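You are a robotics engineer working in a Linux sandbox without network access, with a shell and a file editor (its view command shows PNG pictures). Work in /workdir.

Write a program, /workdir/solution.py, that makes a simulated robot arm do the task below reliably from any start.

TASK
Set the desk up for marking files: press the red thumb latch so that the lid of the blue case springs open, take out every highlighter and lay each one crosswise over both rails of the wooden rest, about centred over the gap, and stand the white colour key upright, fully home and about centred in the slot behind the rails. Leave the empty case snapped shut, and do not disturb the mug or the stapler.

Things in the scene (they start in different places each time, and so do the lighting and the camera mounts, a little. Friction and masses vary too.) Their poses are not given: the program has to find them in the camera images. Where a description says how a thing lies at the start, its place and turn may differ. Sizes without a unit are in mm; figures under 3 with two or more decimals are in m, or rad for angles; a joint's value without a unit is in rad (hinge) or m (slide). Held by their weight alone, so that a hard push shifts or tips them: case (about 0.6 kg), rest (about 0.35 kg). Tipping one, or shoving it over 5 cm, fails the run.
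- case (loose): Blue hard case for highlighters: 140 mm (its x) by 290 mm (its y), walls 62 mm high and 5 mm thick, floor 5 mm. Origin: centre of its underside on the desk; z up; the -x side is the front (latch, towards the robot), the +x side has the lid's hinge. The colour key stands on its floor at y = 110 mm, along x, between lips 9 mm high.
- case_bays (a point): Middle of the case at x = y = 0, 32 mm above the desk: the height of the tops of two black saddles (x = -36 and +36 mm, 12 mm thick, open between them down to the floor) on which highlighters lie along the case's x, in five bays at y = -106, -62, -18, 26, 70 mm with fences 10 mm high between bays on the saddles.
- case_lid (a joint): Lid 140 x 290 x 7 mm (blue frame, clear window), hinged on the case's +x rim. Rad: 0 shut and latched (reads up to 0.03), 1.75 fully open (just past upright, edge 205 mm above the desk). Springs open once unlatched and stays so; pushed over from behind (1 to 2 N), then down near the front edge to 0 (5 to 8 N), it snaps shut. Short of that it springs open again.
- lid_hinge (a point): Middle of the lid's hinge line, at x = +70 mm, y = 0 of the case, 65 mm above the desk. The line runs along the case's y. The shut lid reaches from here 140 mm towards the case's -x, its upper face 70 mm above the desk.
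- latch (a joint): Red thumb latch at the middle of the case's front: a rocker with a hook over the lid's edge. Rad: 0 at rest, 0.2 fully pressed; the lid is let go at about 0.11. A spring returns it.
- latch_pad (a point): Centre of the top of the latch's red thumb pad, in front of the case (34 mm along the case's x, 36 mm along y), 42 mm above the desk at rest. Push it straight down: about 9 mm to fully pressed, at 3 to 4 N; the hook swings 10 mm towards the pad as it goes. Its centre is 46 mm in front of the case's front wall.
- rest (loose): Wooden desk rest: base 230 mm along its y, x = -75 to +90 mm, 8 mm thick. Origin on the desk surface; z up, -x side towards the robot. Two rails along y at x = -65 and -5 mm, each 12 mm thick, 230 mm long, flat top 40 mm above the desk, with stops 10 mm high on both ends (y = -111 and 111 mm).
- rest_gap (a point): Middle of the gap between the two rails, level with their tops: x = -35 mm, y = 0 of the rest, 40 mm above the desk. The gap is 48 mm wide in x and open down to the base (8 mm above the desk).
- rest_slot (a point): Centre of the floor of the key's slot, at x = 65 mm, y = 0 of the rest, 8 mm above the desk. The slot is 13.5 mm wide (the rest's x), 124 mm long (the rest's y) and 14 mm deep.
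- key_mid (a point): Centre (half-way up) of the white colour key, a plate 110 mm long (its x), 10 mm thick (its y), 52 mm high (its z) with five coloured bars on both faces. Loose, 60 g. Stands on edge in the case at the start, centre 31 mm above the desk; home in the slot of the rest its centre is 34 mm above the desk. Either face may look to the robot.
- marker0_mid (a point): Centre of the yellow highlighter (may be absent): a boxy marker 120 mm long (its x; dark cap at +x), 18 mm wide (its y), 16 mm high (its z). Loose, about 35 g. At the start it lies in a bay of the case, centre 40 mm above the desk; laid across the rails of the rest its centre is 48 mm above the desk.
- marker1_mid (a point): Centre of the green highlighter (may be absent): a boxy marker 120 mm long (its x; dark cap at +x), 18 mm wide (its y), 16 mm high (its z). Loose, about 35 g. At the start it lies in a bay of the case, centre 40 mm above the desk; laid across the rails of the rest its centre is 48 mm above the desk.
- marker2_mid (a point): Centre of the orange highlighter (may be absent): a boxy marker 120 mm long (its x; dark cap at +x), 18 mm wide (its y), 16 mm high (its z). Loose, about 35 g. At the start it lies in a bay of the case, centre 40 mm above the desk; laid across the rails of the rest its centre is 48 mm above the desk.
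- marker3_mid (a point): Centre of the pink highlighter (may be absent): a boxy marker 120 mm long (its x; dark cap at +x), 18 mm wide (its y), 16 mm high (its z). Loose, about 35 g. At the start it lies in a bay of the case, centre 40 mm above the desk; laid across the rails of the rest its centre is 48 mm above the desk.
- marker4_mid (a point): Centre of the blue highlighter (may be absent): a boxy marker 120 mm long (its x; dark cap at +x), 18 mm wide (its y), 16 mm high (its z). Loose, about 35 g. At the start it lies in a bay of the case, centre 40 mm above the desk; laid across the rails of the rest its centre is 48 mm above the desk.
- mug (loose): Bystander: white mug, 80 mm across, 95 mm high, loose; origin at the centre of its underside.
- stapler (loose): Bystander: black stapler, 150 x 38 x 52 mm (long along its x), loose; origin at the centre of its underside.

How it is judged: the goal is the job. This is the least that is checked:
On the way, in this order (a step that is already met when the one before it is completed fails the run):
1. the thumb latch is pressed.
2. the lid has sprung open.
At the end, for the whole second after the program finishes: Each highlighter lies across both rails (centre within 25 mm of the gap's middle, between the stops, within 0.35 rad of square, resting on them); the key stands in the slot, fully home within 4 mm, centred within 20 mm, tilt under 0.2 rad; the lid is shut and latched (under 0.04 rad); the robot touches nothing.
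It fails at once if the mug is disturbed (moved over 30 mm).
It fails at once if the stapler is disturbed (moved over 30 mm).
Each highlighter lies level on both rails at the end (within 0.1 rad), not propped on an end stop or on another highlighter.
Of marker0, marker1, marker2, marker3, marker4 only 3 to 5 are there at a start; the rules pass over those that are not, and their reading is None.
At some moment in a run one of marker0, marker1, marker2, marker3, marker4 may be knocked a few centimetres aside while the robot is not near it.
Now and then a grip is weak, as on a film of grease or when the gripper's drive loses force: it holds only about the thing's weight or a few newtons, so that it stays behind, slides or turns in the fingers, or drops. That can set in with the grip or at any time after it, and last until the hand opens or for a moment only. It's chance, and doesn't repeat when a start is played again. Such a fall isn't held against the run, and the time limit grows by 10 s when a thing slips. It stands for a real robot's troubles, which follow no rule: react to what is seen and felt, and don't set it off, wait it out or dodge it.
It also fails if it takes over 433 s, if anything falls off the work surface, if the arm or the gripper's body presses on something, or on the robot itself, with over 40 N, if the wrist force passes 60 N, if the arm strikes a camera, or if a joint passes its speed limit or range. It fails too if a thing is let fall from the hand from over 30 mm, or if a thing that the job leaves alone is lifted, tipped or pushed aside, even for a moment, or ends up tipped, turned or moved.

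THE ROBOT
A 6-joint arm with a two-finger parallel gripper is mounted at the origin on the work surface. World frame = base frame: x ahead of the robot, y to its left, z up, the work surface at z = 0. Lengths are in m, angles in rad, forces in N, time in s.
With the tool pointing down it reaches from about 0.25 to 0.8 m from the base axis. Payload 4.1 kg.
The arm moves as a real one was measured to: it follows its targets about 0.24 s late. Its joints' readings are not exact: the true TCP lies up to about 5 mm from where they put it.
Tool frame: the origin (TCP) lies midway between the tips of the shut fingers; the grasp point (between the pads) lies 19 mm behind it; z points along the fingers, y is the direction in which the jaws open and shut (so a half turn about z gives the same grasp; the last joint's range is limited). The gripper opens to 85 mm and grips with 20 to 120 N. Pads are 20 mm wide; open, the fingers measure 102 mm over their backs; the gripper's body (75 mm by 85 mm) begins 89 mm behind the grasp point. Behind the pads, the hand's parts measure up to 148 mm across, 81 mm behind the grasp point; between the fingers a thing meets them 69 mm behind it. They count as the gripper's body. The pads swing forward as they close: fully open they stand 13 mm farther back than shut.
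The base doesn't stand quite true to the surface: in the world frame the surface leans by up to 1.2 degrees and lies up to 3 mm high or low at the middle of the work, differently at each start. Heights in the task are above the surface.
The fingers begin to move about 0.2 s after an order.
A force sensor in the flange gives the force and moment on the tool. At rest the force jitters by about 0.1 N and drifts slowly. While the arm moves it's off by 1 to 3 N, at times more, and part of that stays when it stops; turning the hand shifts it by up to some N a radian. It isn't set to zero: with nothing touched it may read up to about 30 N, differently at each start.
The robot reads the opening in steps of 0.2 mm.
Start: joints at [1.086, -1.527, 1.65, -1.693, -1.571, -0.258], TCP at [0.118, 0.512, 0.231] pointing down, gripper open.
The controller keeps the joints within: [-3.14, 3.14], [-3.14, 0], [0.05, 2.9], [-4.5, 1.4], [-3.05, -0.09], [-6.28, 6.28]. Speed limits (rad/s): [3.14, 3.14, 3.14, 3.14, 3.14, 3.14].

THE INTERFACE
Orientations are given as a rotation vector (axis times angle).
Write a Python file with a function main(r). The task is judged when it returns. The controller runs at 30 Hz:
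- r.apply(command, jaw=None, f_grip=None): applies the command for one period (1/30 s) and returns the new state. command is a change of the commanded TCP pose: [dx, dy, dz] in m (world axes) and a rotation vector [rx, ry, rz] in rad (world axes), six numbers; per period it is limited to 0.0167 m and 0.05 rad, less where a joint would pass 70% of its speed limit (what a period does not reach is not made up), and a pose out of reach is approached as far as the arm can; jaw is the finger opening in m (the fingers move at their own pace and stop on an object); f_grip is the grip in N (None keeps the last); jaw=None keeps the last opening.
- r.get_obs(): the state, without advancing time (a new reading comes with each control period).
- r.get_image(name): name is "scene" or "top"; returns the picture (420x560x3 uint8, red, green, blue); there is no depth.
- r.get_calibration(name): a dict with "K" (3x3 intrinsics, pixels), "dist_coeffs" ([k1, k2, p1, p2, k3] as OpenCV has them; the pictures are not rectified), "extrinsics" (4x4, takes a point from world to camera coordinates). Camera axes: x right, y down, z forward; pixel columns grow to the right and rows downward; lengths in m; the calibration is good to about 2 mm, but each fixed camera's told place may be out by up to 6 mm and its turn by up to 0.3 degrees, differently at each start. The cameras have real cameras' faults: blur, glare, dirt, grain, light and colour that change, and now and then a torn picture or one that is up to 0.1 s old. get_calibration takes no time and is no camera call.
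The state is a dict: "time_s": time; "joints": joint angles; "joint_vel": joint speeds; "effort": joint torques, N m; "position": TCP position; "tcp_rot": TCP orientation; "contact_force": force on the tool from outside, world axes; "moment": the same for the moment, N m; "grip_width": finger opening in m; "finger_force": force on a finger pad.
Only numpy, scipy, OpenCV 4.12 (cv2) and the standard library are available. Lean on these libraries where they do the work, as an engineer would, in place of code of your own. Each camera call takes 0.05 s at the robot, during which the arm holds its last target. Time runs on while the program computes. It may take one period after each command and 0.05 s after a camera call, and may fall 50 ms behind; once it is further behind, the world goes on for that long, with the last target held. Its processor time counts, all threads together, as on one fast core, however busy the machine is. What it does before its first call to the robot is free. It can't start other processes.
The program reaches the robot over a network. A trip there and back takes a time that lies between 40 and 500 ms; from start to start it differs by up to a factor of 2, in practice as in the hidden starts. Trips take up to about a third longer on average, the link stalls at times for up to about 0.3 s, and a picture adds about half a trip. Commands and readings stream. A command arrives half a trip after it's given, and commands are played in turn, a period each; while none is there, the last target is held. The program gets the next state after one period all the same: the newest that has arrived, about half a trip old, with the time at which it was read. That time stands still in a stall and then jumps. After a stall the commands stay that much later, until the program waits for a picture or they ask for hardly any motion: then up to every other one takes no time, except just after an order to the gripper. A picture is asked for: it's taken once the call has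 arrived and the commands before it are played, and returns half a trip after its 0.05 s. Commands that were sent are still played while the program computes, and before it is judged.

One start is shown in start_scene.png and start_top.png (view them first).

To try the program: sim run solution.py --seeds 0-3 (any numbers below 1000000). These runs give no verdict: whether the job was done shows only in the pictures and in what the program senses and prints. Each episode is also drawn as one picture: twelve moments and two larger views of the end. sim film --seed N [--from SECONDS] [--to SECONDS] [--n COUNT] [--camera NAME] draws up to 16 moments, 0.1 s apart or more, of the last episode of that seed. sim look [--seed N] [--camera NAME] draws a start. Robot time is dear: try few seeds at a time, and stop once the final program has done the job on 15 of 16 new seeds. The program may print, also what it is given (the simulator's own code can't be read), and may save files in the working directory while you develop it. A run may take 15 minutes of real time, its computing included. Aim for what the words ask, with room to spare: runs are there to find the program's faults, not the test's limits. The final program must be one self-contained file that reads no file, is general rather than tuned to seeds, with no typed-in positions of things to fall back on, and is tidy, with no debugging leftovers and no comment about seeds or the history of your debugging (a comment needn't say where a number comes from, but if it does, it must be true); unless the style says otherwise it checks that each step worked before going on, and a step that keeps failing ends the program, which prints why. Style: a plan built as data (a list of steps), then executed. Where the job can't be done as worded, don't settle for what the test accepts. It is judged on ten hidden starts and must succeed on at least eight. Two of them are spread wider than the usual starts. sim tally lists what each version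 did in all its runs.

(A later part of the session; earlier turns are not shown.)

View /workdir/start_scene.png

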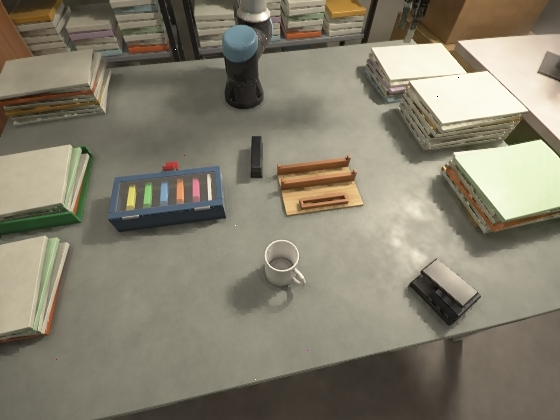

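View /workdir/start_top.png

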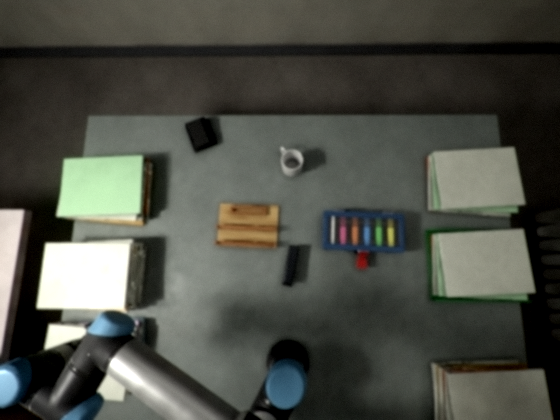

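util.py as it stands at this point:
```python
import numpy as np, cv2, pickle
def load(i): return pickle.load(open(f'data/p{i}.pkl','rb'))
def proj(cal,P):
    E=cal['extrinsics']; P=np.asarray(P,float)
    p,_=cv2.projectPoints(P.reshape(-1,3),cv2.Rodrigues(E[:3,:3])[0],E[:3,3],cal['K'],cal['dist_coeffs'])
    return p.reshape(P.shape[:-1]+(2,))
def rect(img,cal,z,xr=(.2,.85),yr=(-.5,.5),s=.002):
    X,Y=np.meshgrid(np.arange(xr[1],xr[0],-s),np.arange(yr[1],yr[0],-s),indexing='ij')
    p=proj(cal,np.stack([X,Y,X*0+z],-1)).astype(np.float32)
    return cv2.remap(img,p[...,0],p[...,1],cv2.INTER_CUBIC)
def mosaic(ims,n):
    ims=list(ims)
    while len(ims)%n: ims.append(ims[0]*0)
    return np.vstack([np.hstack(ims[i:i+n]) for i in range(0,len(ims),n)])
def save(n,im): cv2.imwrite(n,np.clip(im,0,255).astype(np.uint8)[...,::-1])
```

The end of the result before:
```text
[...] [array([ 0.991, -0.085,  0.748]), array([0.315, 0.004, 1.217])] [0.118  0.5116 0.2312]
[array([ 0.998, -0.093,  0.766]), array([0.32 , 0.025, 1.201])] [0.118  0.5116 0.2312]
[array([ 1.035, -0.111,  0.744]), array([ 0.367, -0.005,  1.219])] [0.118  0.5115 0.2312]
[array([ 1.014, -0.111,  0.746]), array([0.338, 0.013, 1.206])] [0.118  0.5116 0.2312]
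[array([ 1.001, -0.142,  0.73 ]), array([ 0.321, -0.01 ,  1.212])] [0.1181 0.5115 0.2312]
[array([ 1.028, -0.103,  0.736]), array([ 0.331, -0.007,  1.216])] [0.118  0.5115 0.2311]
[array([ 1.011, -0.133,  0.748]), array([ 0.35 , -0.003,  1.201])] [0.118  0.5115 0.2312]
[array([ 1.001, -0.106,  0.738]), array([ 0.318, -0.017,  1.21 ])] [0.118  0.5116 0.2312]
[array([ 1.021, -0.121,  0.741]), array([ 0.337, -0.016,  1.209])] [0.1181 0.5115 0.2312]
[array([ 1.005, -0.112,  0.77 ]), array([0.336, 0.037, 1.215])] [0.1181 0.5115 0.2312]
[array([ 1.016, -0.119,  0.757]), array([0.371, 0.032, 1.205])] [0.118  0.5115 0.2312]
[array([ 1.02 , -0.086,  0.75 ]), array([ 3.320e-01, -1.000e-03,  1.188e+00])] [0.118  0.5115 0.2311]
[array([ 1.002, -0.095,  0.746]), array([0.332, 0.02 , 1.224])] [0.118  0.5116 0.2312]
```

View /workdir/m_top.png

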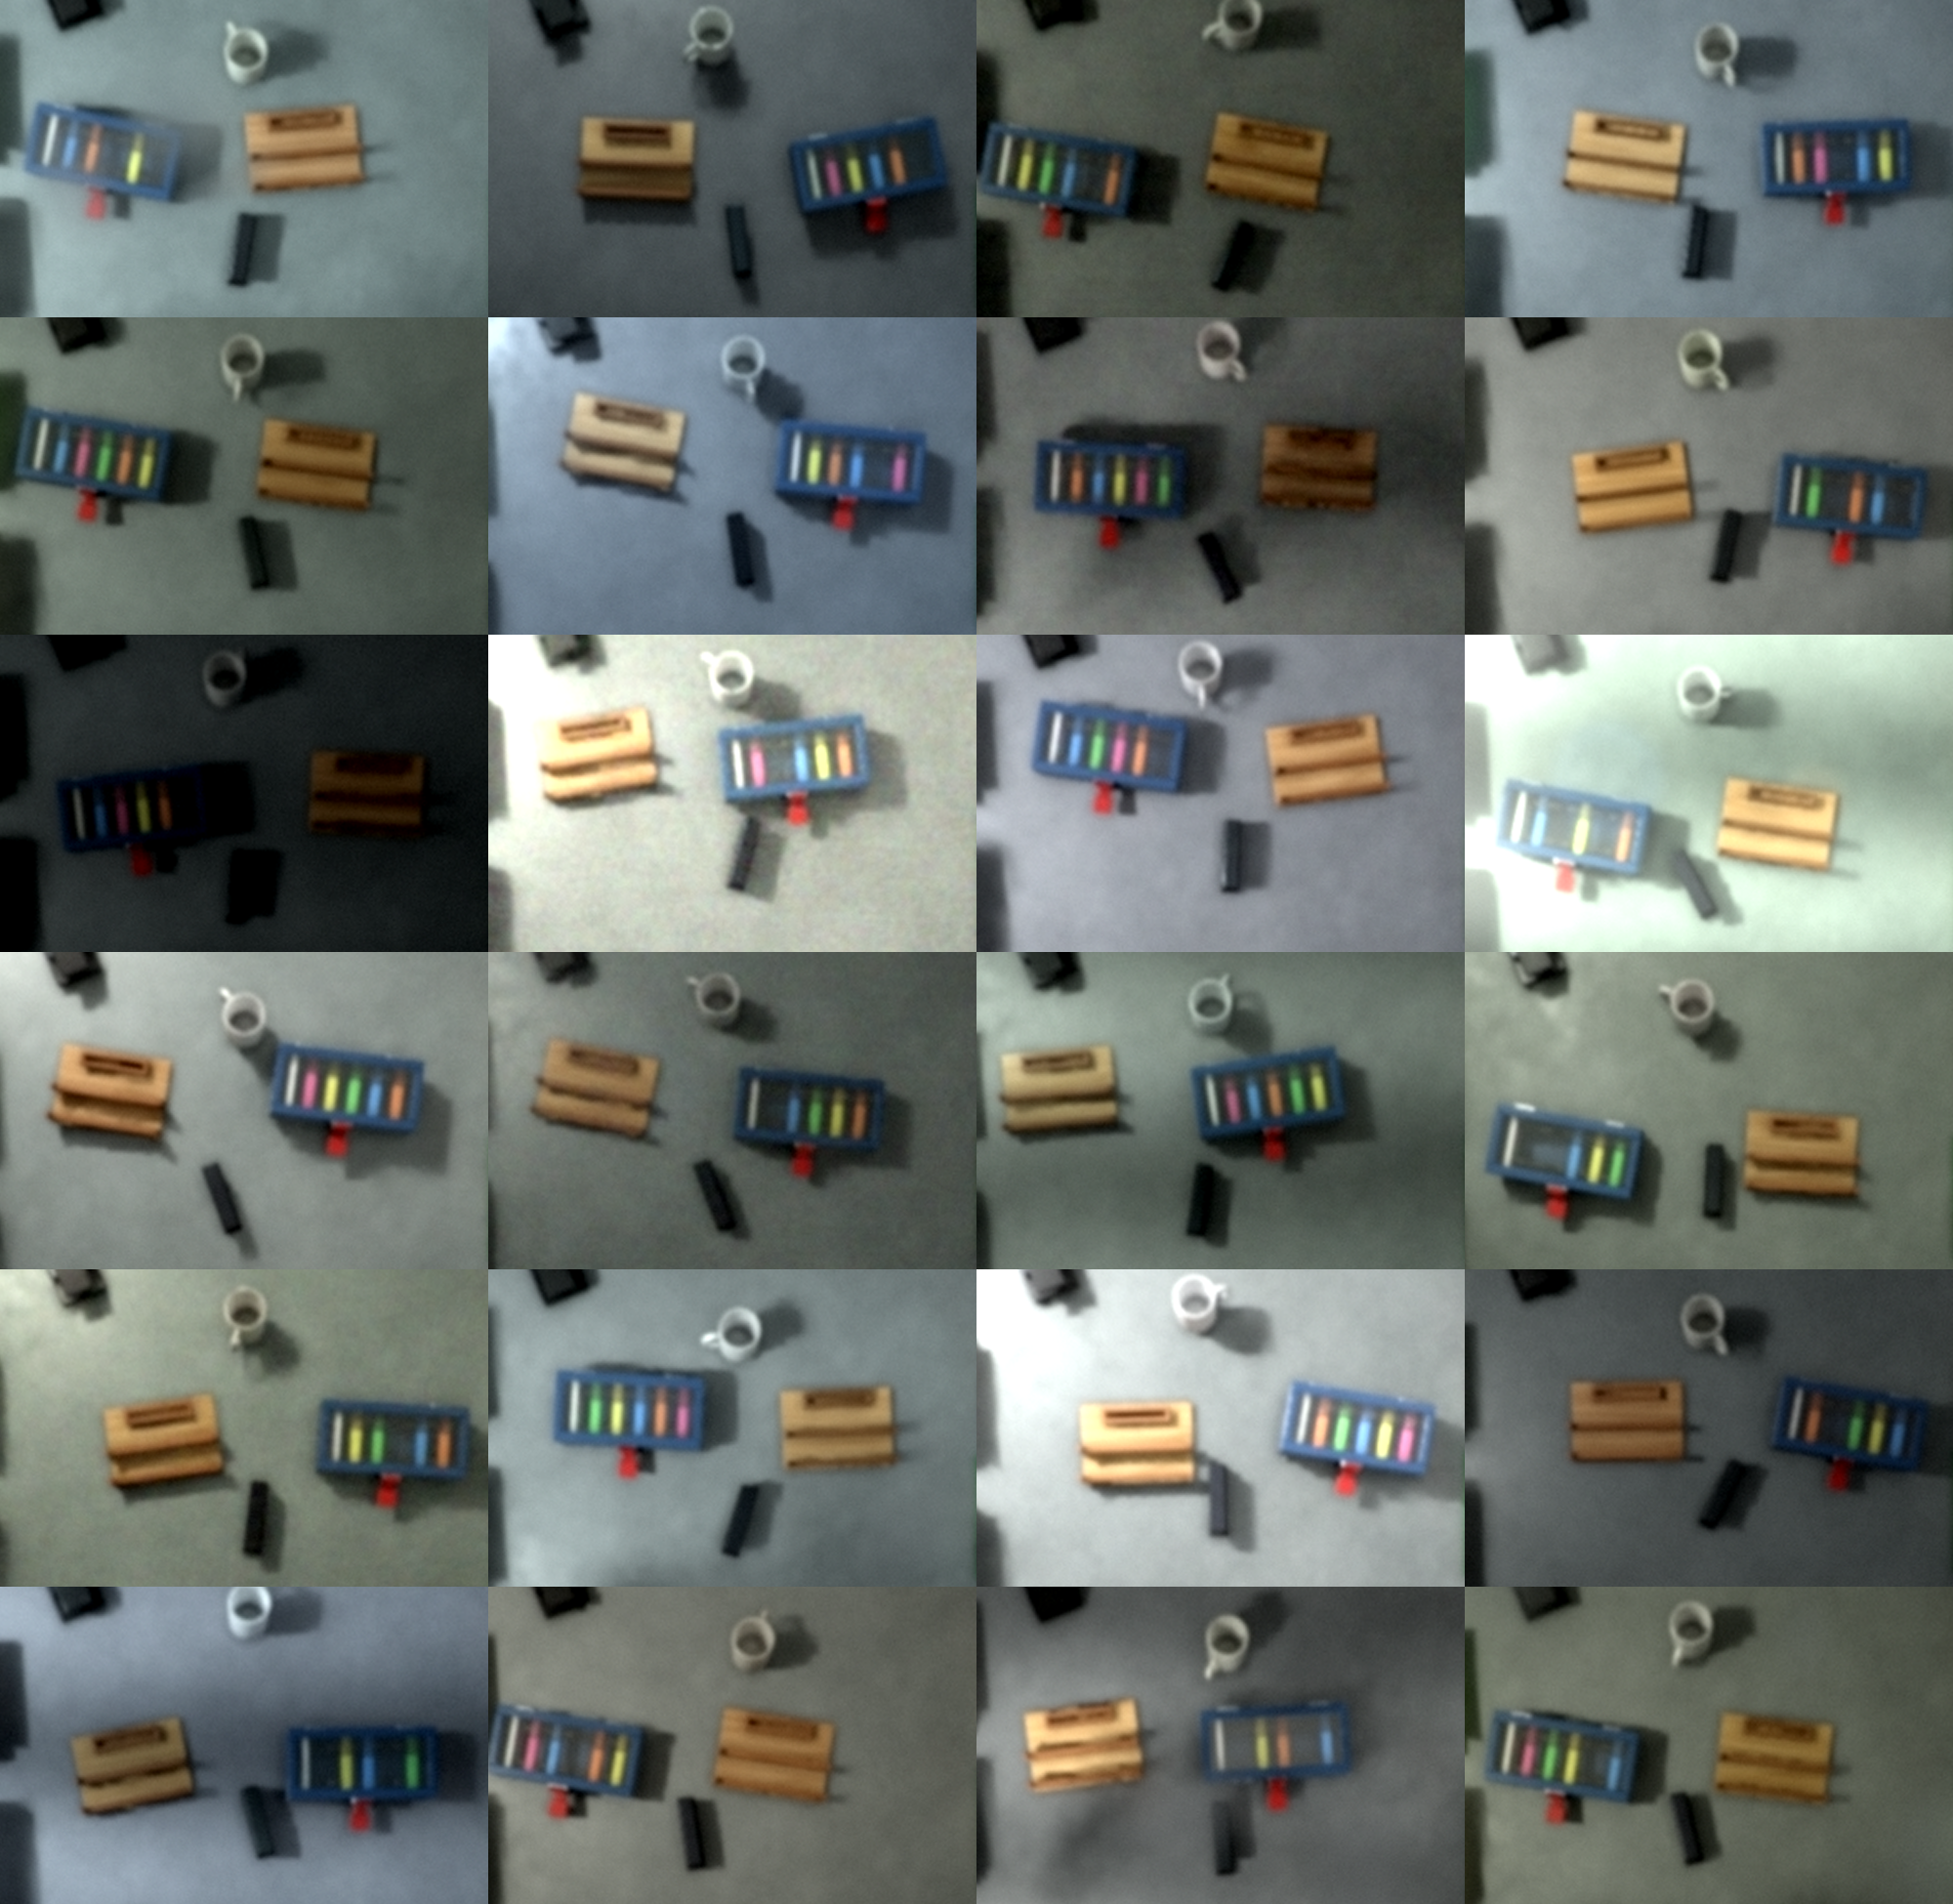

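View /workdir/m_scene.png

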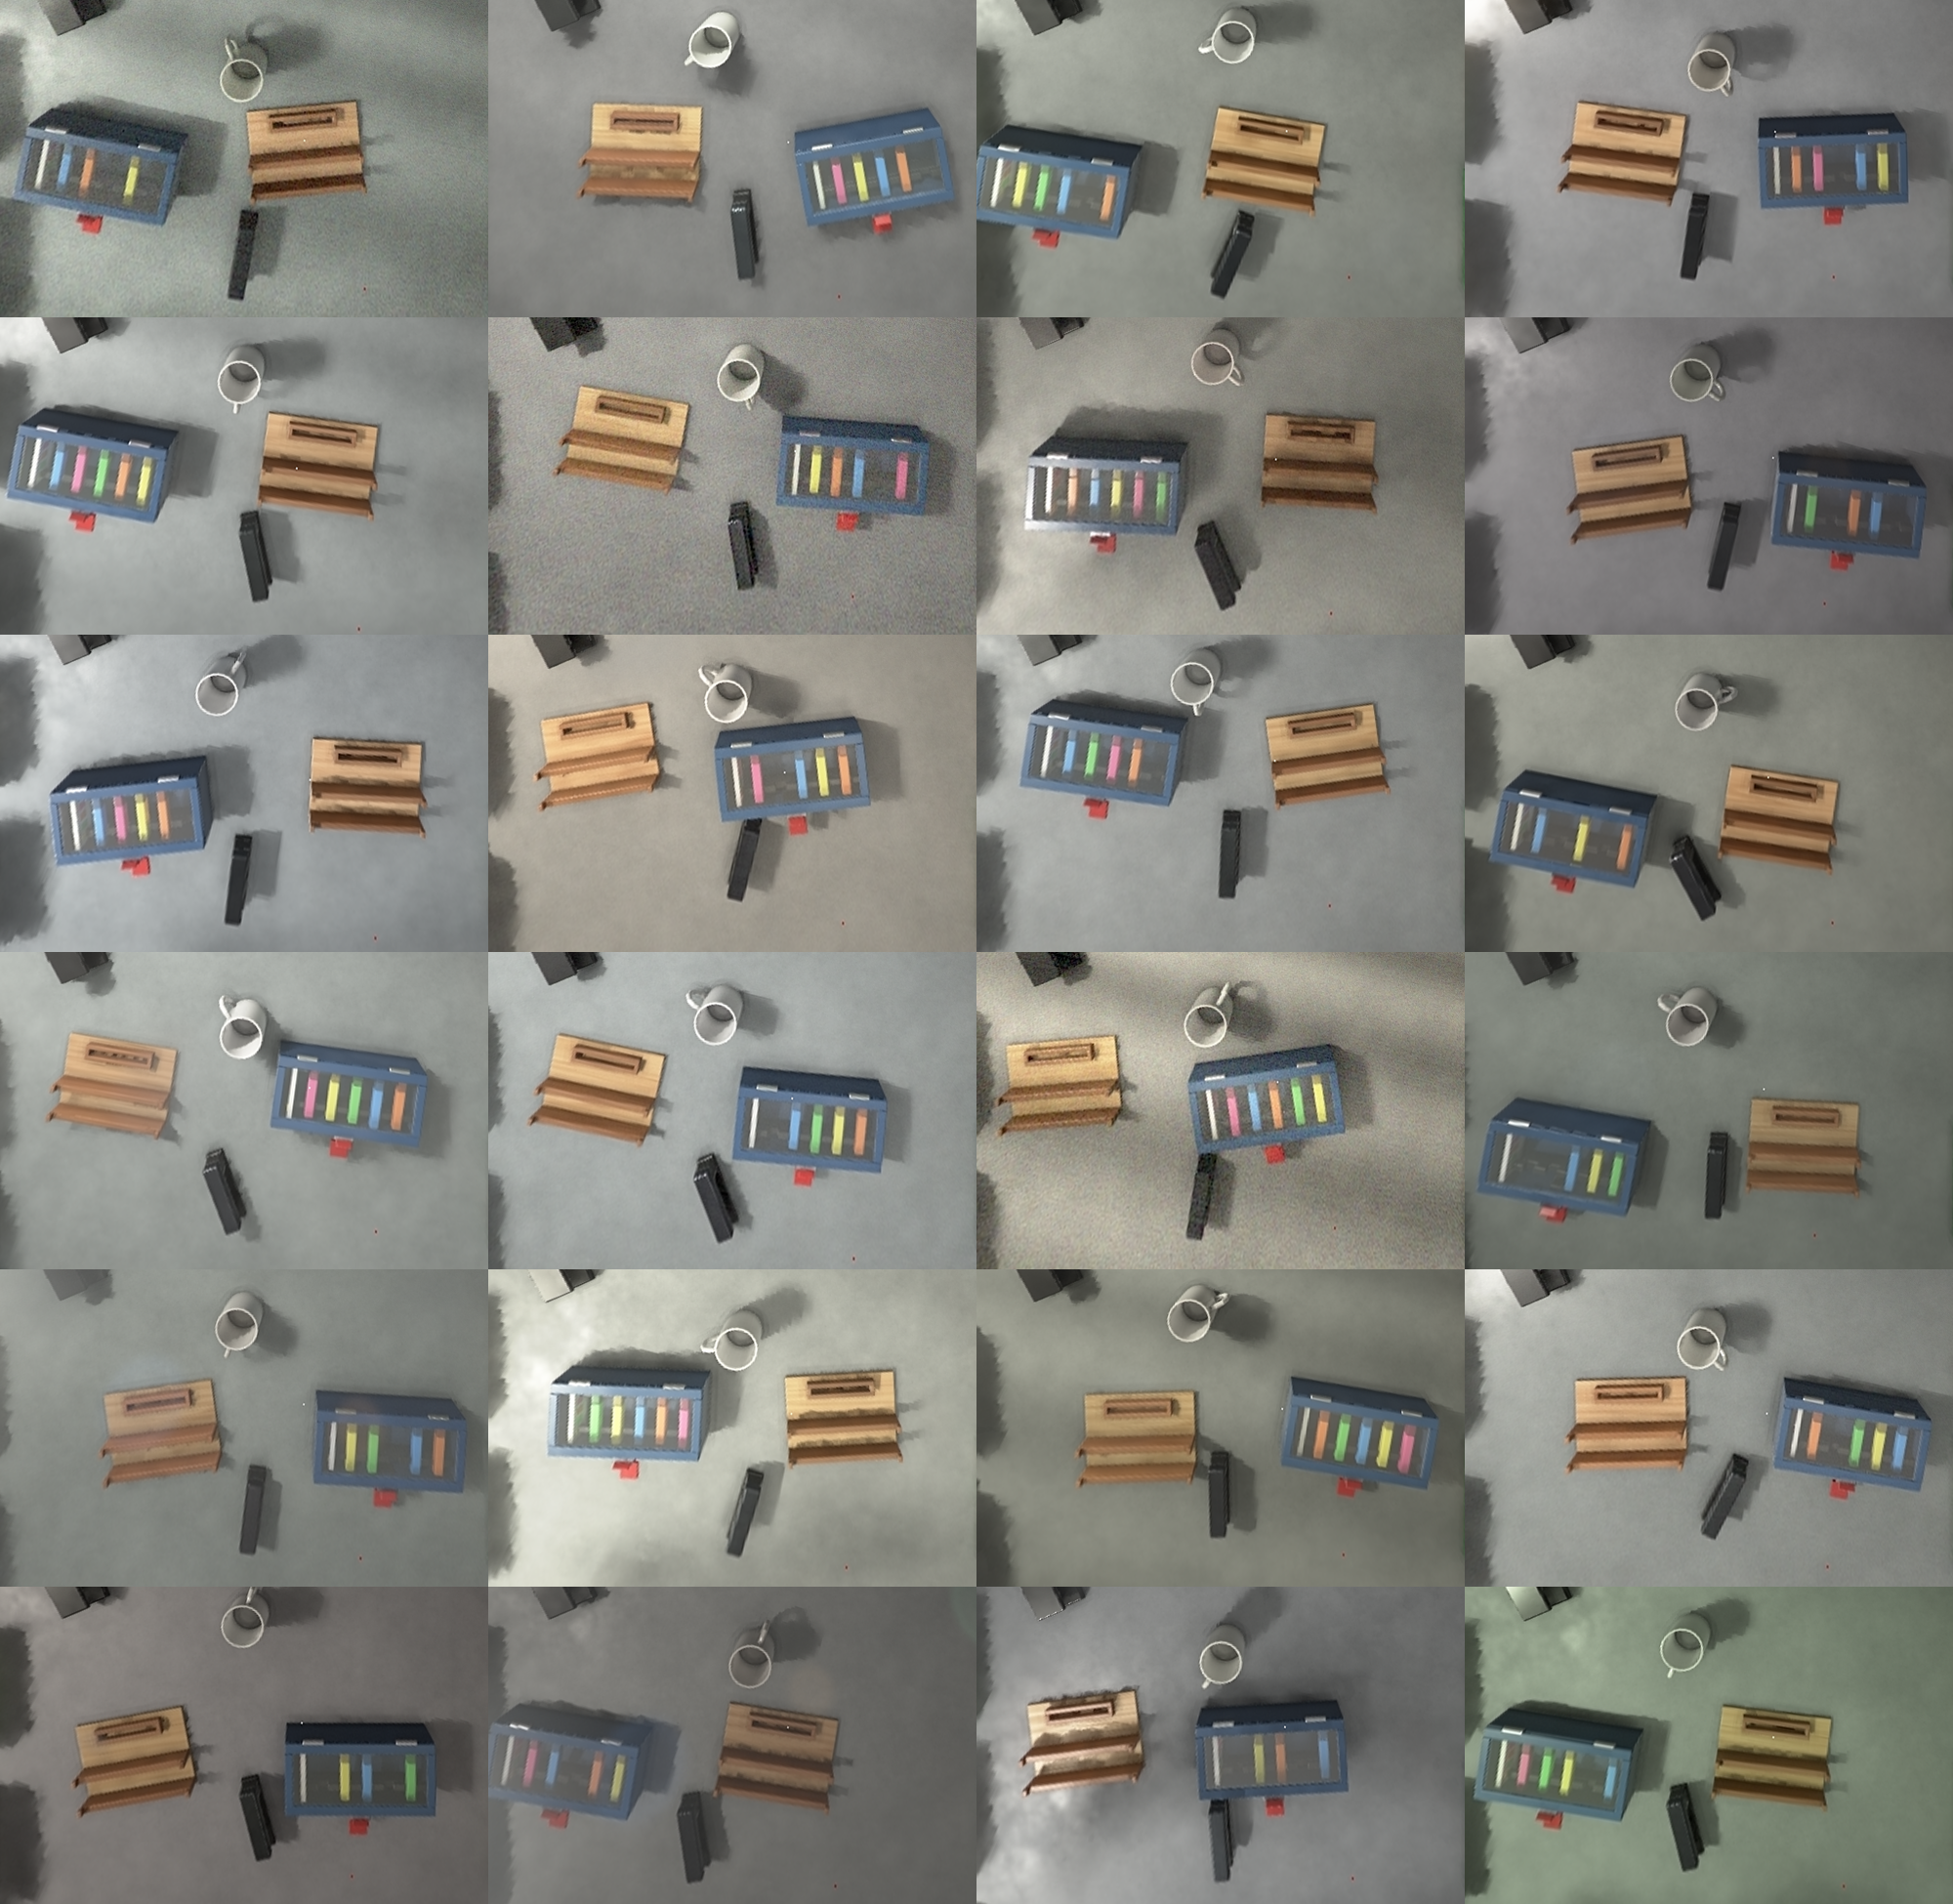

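```bash
cd /workdir; python3 -c "
from util import *
ims=[]
for i in (13,9):
  d=load(i)
  for c in ('scene','top'):
    im=np.mean(d['img'][c],0).astype(np.float32)
    u,v=proj(d['cal'][c],[.53,.05,0.03]).astype(int)
    ims.append(cv2.resize(im[v-55:v+55,u-160:u+160],None,fx=5,fy=5,interpolation=cv2.INTER_CUBIC))
save('a.png',mosaic(ims[:3],1))
"
```

View /workdir/a.png

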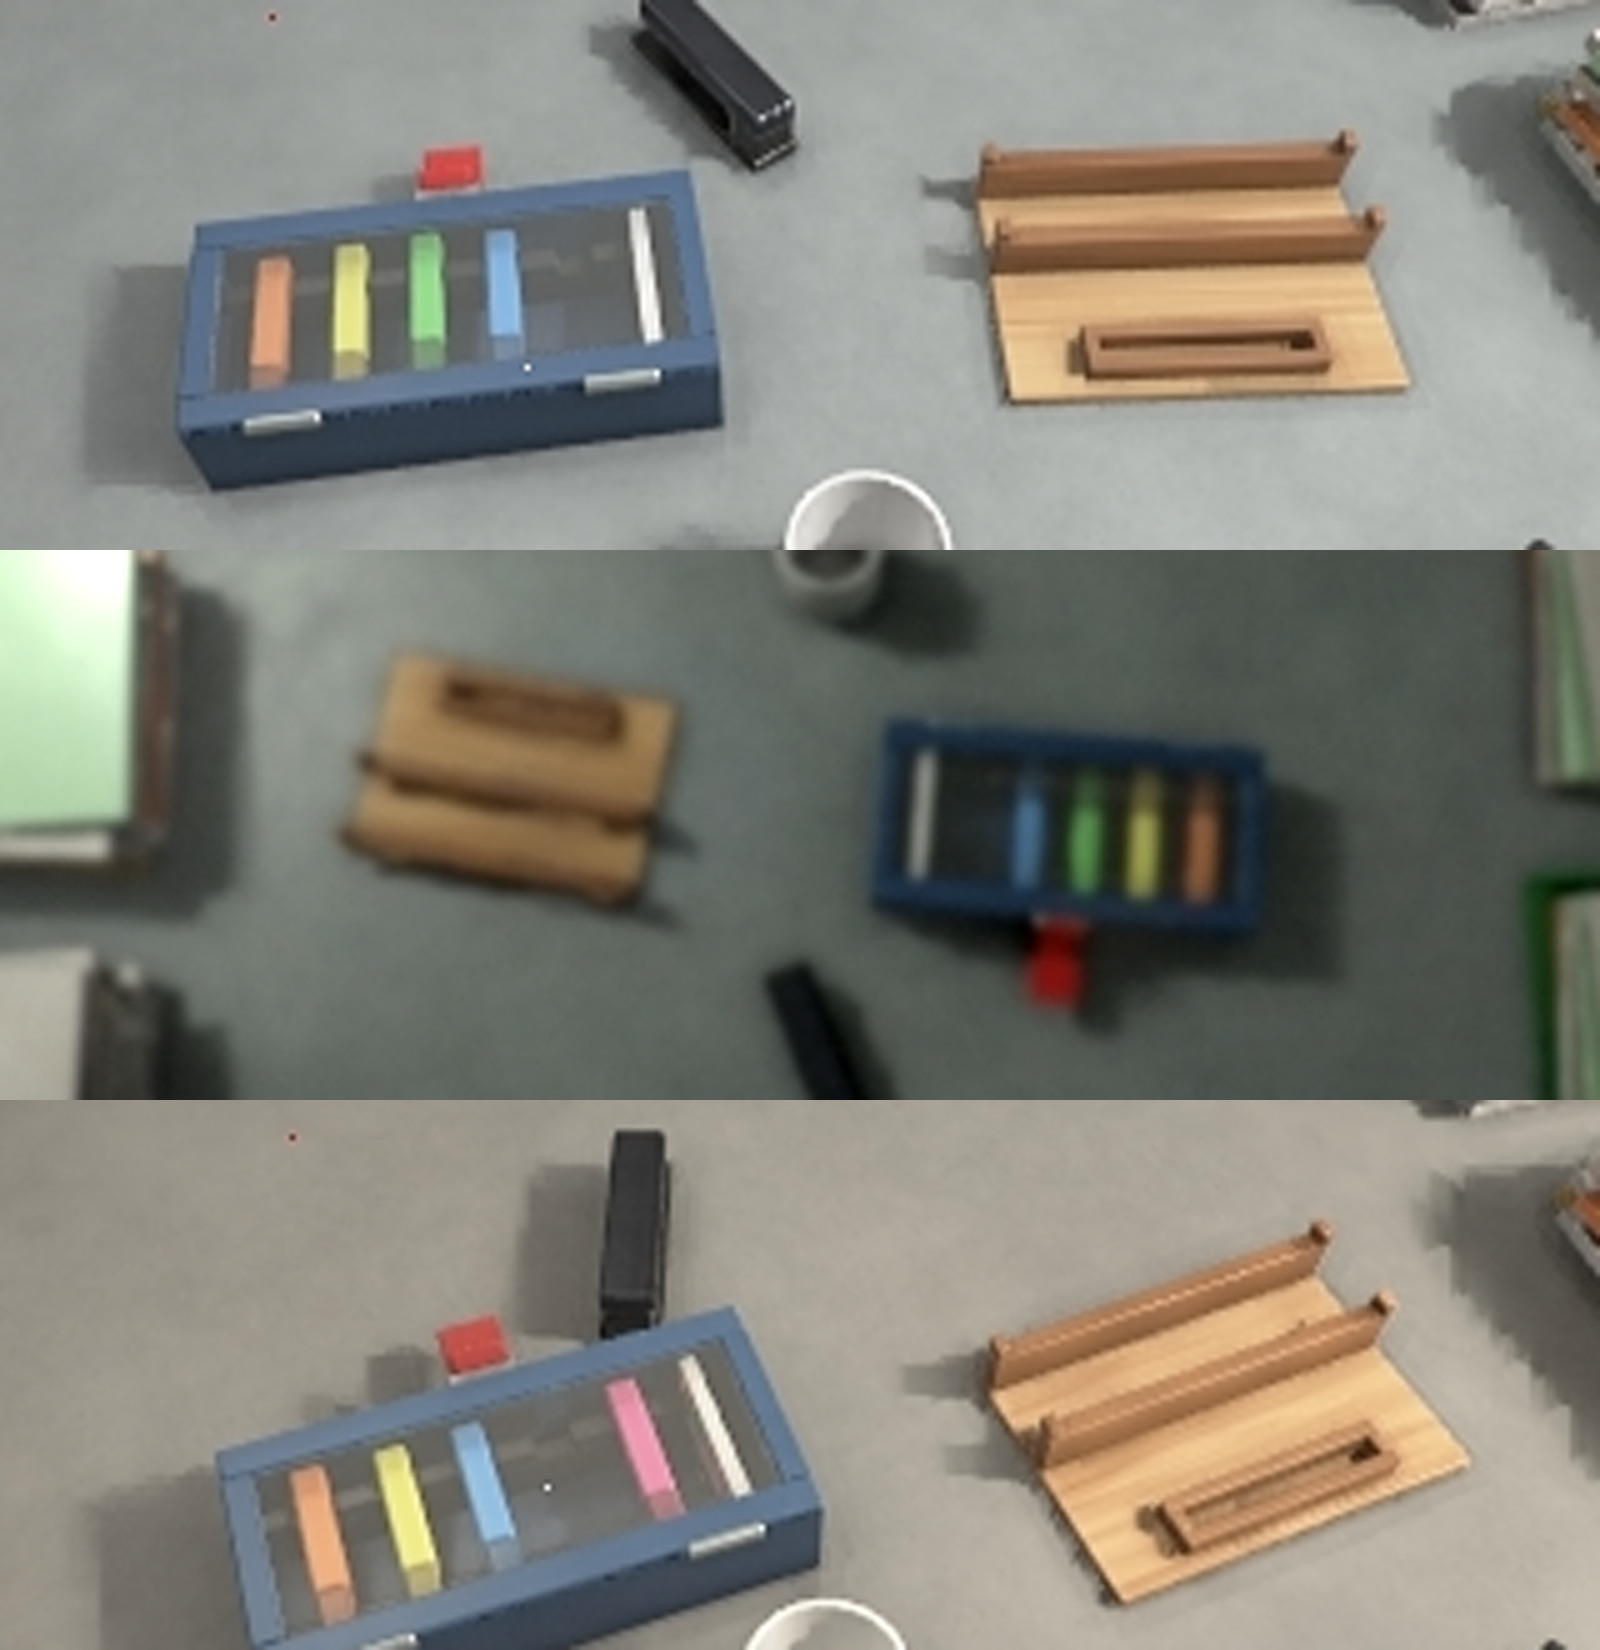

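```bash
cd /workdir; cat > v1.py <<'E'
import cv2, numpy as np
from scipy import ndimage, optimize
from scipy.spatial.transform import Rotation
MM=1e-3
def box(x0,x1,y0,y1,z0,z1): return np.array([[x0,y0,z0],[x1,y1,z1]])*MM
def rot2(a): return np.array([[np.cos(a),-np.sin(a)],[np.sin(a),np.cos(a)]])
def to_world(pose,p):
    p=np.array(p,float); p[...,:2]=p[...,:2]@rot2(pose[2]).T+pose[:2]; return p
def to_local(pose,p):
    p=np.array(p,float); p[...,:2]=(p[...,:2]-pose[:2])@rot2(pose[2]); return p
class Camera:
    def __init__(s,cal):
        s.K=cal['K']; s.d=cal['dist_coeffs']; s.E=cal['extrinsics']; s.centre=-s.E[:3,:3].T@s.E[:3,3]
    def project(s,P):
        c=P@s.E[:3,:3].T+s.E[:3,3]; n=c[...,:2]/c[...,2:]; r2=(n**2).sum(-1,keepdims=True)
        return n*(1+r2*(s.d[0]+r2*(s.d[1]+r2*s.d[4])))*np.diag(s.K)[:2]+s.K[:2,2]
def sample(img,uv):
    u=uv.astype(np.float32).reshape(-1,uv.shape[-2],2)
    return cv2.remap(img,u,None,cv2.INTER_LINEAR,borderMode=cv2.BORDER_REPLICATE).reshape(uv.shape[:-1]+img.shape[2:])
CELL=.004
GRID=np.stack(np.meshgrid(np.arange(.15,.9,CELL),np.arange(-.62,.62,CELL),indexing='ij'),-1)
def at(xy,z): return np.concatenate([xy,np.broadcast_to(z,xy.shape[:-1])[...,None]],-1)
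def balance(cam,img):
    v=sample(img,cam.project(at(GRID[25:150:3,50:-50:3],0.)))
    return img/np.maximum(np.median(v,(0,1)),4).astype(np.float32)
def inside(p,b): return np.all((p>=b[0,:2])&(p<=b[1,:2]),-1)
def coarse(cams,imgs,outer,hole,z,sign):
    m=0
    for c in cams:
        v=sample(imgs[c],cams[c].project(at(GRID,z)))
        m=m+np.clip(sign*(v[...,0]-v[...,2])/(v.sum(-1)+.3),-.03,.12)
    n=48; t=np.stack(np.meshgrid(*[np.arange(-n,n+1)*CELL]*2,indexing='ij'),-1)
    m=np.pad(m,n); best=[]
    for a in np.arange(-.9,.9,.03):
        p=t@rot2(a); on=inside(p,outer); ring=inside(p,outer+[[-.024],[.024]])&~on
        if hole is not None: on&=~inside(p,hole)
        s=cv2.matchTemplate(m,(on/on.sum()-ring/ring.sum()).astype(np.float32),cv2.TM_CCORR)
        i=np.unravel_index(s.argmax(),s.shape); best.append((s[i],*GRID[i],a))
    b=max(best); return np.array(b[1:]),b[0]
def edges(boxes,solids,eye,step=.005):
    P=[];T=[]
    for b in boxes:
        for ax in range(3):
            L=b[1,ax]-b[0,ax]
            if L<.009: continue
            n=int(L/step); j,k=(ax+1)%3,(ax+2)%3
            for u in set(b[:,j]):
                for v in set(b[:,k]):
                    p=np.zeros((n,3)); p[:,ax]=b[0,ax]+L*(np.arange(n)+.5)/n; p[:,j]=u; p[:,k]=v
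                    P.append(p); T.append(np.tile(np.eye(3)[ax],(n,1)))
    P=np.vstack(P);T=np.vstack(T); ok=~hidden(P,solids,eye)
    return P[ok],T[ok]
def hidden(P,solids,eye):
    t=(np.array(solids)[:,:,None]-P)/(eye-P)
    return (np.maximum(t.min(1).max(-1),0)+2e-4<t.max(1).min(-1)).any(0)
def fit(cam,img,boxes,solids,pose,z=0.,span=.012,full=False):
    P,T=edges(boxes,solids,to_local(pose,cam.centre)); P=P+[0,0,z]
    t=cam.project(to_world(pose,P+T*MM))-cam.project(to_world(pose,P)); w=np.linalg.norm(t,axis=1)
    nrm=t[:,::-1]*[1,-1]/w[:,None]*.7; w/=w.sum()
    f=np.log(cv2.GaussianBlur(img,(0,0),.7)+.15); f=f-.7*f.mean(-1,keepdims=True)
    def score(ps):
        uv=cam.project(np.array([to_world(p,P) for p in ps]))
        g=np.linalg.norm(sample(f,uv+nrm)-sample(f,uv-nrm),axis=-1)
        return np.sqrt(g+.01)@w
    s=np.arange(-span,span+1e-6,.003)
    ps=pose+np.stack(np.meshgrid(s,s,np.arange(-2,3)*.025),-1).reshape(-1,3)
    p=ps[score(ps).argmax()]; sc=np.array([MM,MM,.01])
    r=optimize.minimize(lambda d:-score([p+d*sc])[0],np.zeros(3),method='Nelder-Mead',options=dict(initial_simplex=np.vstack([np.zeros(3),1.5*np.eye(3)]),xatol=.05,fatol=1))
    return p+r.x*sc,-r.fun,P
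def case_model(fx=54,fy=129,top=70,hx=70,hy=145):
    s=[box(-hx,hx,-hy,hy,0,top),box(-133,-99,-18,18,37,42)]
    return s+[box(-fx,fx,-fy,fy,top,top)],s
def rest_model(wx=14.75,wy=70,top=22,cx=65):
    s=[box(-75,90,-115,115,0,8),box(cx-wx,cx+wx,-wy,wy,8,top)]
    for x in(-65,-5):
        s+=[box(x-6,x+6,-115,115,8,40)]+[box(x-6,x+6,y-4,y+4,40,50) for y in(-111,111)]
    return s+[box(cx-6.75,cx+6.75,-62,62,top,top)],s
def survey(cams,imgs):
    out={}
    for n,m,a in(('case',case_model(),(box(-70,70,-145,145,0,0),box(-52,52,-127,127,0,0),.06,-1)),('rest',rest_model(),(box(-75,90,-115,115,0,0),None,.02,1))):
        p,s=coarse(cams,imgs,*a); out[n]=dict(coarse=(p,s),**{c:fit(cams[c],imgs[c],*m,p,span=.015) for c in cams})
    return out
E
cat > t1.py <<'E'
from v1 import *; from util import load,save,mosaic; import time
np.set_printoptions(precision=1,suppress=True,linewidth=200)
ims=[];D=[]
for i in range(24):
    d=load(i); cams={c:Camera(d['cal'][c]) for c in d['cal']}
    imgs={c:balance(cams[c],np.median(d['img'][c][:3],0).astype(np.float32)) for c in cams}
    t=time.process_time(); o=survey(cams,imgs); t=time.process_time()-t; D.append((cams,imgs,o))
    print(i,'%.1f'%t,*[f"{n} {v['scene'][0]*1e3} c{(v['coarse'][0]-v['scene'][0])*1e3} t{(v['top'][0]-v['scene'][0])*1e3} {v['coarse'][1]:.2f} {v['scene'][1]:.2f} {v['top'][1]:.2f}" for n,v in o.items()])
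    if i in(0,6,8,11):
      for n in o:
        for c in cams:
            p,_,P=o[n][c]; uv=cams[c].project(to_world(p,P)); u,v=uv.mean(0).astype(int)-[60,45]
            im=cv2.resize(imgs[c][v:v+90,u:u+120]*120,None,fx=4,fy=4,interpolation=cv2.INTER_CUBIC)
            for q in ((uv-[u,v]+.5)*4).astype(int): cv2.circle(im,tuple(map(int,q)),1,(0,255,0),-1)
            ims.append(im)
save('a.png',mosaic(ims,4))
for n,M,k,vs in(('case',case_model,'fx',range(48,60,2)),('case',case_model,'fy',range(123,135,2)),('rest',rest_model,'wx',range(12,19)),('rest',rest_model,'wy',range(66,76,2)),('rest',rest_model,'cx',range(62,69))):
    print(k,[(v,round(float(np.mean([fit(c['scene'],im['scene'],*M(**{k:v}),o[n]['scene'][0],span=0)[1] for c,im,o in D])),4)) for v in vs])
E
python3 t1.py
```

View /workdir/a.png

```text
0 0.6 case [ 534.3  277.6 -227.8] c[ 7.7  2.4 47.8] t[-0.3  2.4 34.4] 0.06 0.26 0.27 rest [ 530.5 -125.1   99.1] c[11.5  1.1 -9.1] t[  9.3   0.5 -16.2] 0.18 0.41 0.35
1 0.5 case [ 518.6 -281.2  189.3] c[-8.6  1.2 -9.3] t[-13.6  10.5 -23.3] 0.12 0.32 0.41 rest [530.2 188.7 -33.9] c[-16.2   3.3   3.9] t[-20.   10.9  -6.4] 0.16 0.30 0.43
2 0.5 case [ 487.1  327.  -149.3] c[ -1.1   1.  -30.7] t[  9.6  -2.5 -19.1] 0.08 0.37 0.42 rest [ 510.8  -88.3 -168.9] c[  7.2   0.3 -11.1] t[  1.3  -3.3 -14.2] 0.17 0.42 0.50
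3 0.5 case [ 528.6 -247.2   32.9] c[-6.6 -0.8 -2.9] t[-5.5 -9.8  2.6] 0.13 0.36 0.37 rest [ 526.5  179.4 -128.8] c[ -4.5  -3.4 -21.2] t[-3.1 -4.  -7.4] 0.19 0.42 0.36
4 0.5 case [ 557.4  300.6 -169.6] c[  0.6   3.4 -10.4] t[6.4 1.5 3. ] 0.10 0.35 0.39 rest [ 538.  -152.1 -131.9] c[ 4.   0.1 11.9] t[ 3.3  0.4 -3.6] 0.18 0.39 0.44
5 0.5 case [ 555.1 -239.9  -75.1] c[ -5.1  -0.1 -14.9] t[ -8.1  -0.8 -26. ] 0.13 0.34 0.34 rest [ 591.7  227.5 -173.1] c[ -1.7  -3.5 -36.9] t[  0.3   1.2 -17.2] 0.18 0.35 0.33
6 0.5 case [514.6 223.6 -49.7] c[ -4.6  -3.6 -10.3] t[ 0.5 -4.3 -1.6] 0.11 0.33 0.41 rest [ 542.3 -202.   -62.2] c[-4.3  2.  32.2] t[-2.  -2.3  2.9] 0.17 0.36 0.46
7 0.5 case [ 475.1 -278.4 -107.5] c[ -1.1  -1.6 -12.5] t[ 3.1 -7.2 -1.6] 0.14 0.32 0.36 rest [489.5 165.3 135.4] c[ 4.5 -9.3 14.6] t[  6.6 -11.5 -14. ] 0.18 0.38 0.38
8 0.5 case [500.  222.2 115.9] c[-6.   1.8  4.1] t[-8.1 -0.5 11.6] 0.14 0.36 0.68 rest [ 528.2 -252.3  -51.6] c[-10.2   0.3  21.6] t[-9.4 -9.3 -0.4] 0.16 0.40 0.62
9 0.5 case [ 584.  -119.6  111.4] c[ 2.  -0.4  8.6] t[ 8.3 -1.9 -0. ] 0.12 0.35 0.31 rest [593.7 281.1 167.3] c[ 4.3 -9.1 12.7] t[ -1.6  -7.  -33.7] 0.18 0.33 0.32
10 0.5 case [ 617.1  228.4 -139. ] c[ -3.1  -0.4 -11. ] t[-1.8 -6.5 -6.4] 0.13 0.33 0.33 rest [ 593.3 -216.8  140.9] c[-7.3 -3.2  9.1] t[ -5.1  -7.8 -10.6] 0.18 0.38 0.36
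11 0.5 case [ 461.8  268.4 -186.2] c[-7.8  3.6  6.2] t[-7.7  6.5 -1.8] 0.13 0.36 0.26 rest [ 462.1 -143.6 -147.6] c[-8.1  3.6 -2.4] t[-8.3  3.4 -0.8] 0.19 0.41 0.30
12 0.5 case [ 568.5 -207.6 -134.3] c[-2.5 -0.4 14.3] t[-3.5  4.9 10.3] 0.14 0.31 0.35 rest [ 568.5  273.3 -157.6] c[-10.5  -1.3 -22.4] t[-16.3   2.5 -17.3] 0.18 0.28 0.40
13 0.5 case [ 515.8 -155.4  -96. ] c[-1.8 -0.6  6. ] t[6.9 2.1 4.8] 0.11 0.36 0.39 rest [ 559.2  279.1 -202.4] c[ 6.8 -3.1 -7.6] t[0.2 2.6 9.5] 0.18 0.37 0.34
14 0.5 case [557.8 -93.8 146.2] c[-3.8 -2.2  3.8] t[-2.4 -1.7  9.7] 0.14 0.36 0.40 rest [569.1 334.3  88. ] c[-7.1 -6.3  2. ] t[-14.3  -2.2 -38.6] 0.19 0.35 0.38
15 0.5 case [ 440.2  284.9 -171.7] c[-6.2  7.1 -8.3] t[-2.3  3.4 -9.2] 0.14 0.34 0.35 rest [ 439.6 -193.2  -53.1] c[-13.6   1.2  23.1] t[-17.5   0.5   7.9] 0.17 0.32 0.38
16 0.5 case [ 507.1 -287.8  -65. ] c[-9.1 -4.2  5. ] t[ -9.8 -10.1   7.4] 0.14 0.30 0.36 rest [506.9 175.1 141.4] c[-12.9  -7.1 -21.4] t[-20.9 -10.4   5.4] 0.17 0.28 0.43
17 0.5 case [564.  202.3 -41.5] c[ -6.    1.7 -18.5] t[ -7.    3.1 -11. ] 0.12 0.33 0.35 rest [ 534.3 -224.7   57.6] c[-12.3   0.7 -27.6] t[-12.8   4.  -14.4] 0.19 0.37 0.34
18 0.5 case [ 523.9 -275.1 -169.8] c[ -5.9  -0.9 -10.2] t[-5.8 -4.6 -6.3] 0.15 0.33 0.32 rest [493.9 173.5  29.4] c[-7.9 -5.5  0.6] t[-4.5  0.4  4.8] 0.18 0.32 0.33
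19 0.5 case [ 520.9 -284.9 -169.2] c[ -2.9  -3.1 -10.8] t[ 6.5 -1.7  0.1] 0.11 0.33 0.44 rest [523.  168.1  24.7] c[11.  -4.1  5.3] t[  8.8   0.6 -13.1] 0.18 0.40 0.40
20 0.5 case [ 484.  -230.3   -0.8] c[-6.  -1.7  0.8] t[-1.4 -7.9  7.4] 0.11 0.37 0.40 rest [483.4 232.  187.6] c[-5.4 -8.  22.4] t[-11.5  -4.7 -24.8] 0.20 0.37 0.38
21 0.5 case [ 501.7  329.8 -169.9] c[  4.3   2.2 -10.1] t[ 8.3  6.4 12.7] 0.08 0.26 0.36 rest [ 491.8  -90.5 -158.9] c[6.2 2.5 8.9] t[ 7.8  4.3 -5. ] 0.17 0.32 0.35
22 0.5 case [ 524.9 -102.9   59.9] c[-2.9 -1.1  0.1] t[ 1.5 -6.   1.5] 0.12 0.35 0.39 rest [521.7 287.9 131.3] c[  0.3  -7.9 -11.3] t[  6.   -5.5 -79.9] 0.17 0.40 0.34
23 0.5 case [ 496.   297.4 -155.9] c[ -2.    2.6 -24.1] t[ 1.8 -4.2  7.7] 0.12 0.33 0.35 rest [ 490.7 -129.4 -115.6] c[ 3.3 -2.6 -4.4] t[ 4.  -8.5 -7. ] 0.17 0.41 0.39
fx [(48, 0.3408), (50, 0.3427), (52, 0.341), (54, 0.3347), (56, 0.3245), (58, 0.3162)]
fy [(123, 0.3302), (125, 0.332), (127, 0.3339), (129, 0.3347), (131, 0.3339), (133, 0.3308)]
wx [(12, 0.3557), (13, 0.3598), (14, 0.3631), (15, 0.3648), (16, 0.3644), (17, 0.3618), (18, 0.3571)]
wy [(66, 0.3638), (68, 0.3646), (70, 0.3647), (72, 0.3637), (74, 0.3621)]
cx [(62, 0.3541), (63, 0.3599), (64, 0.3635), (65, 0.3647), (66, 0.3634), (67, 0.3596), (68, 0.3539)]
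```

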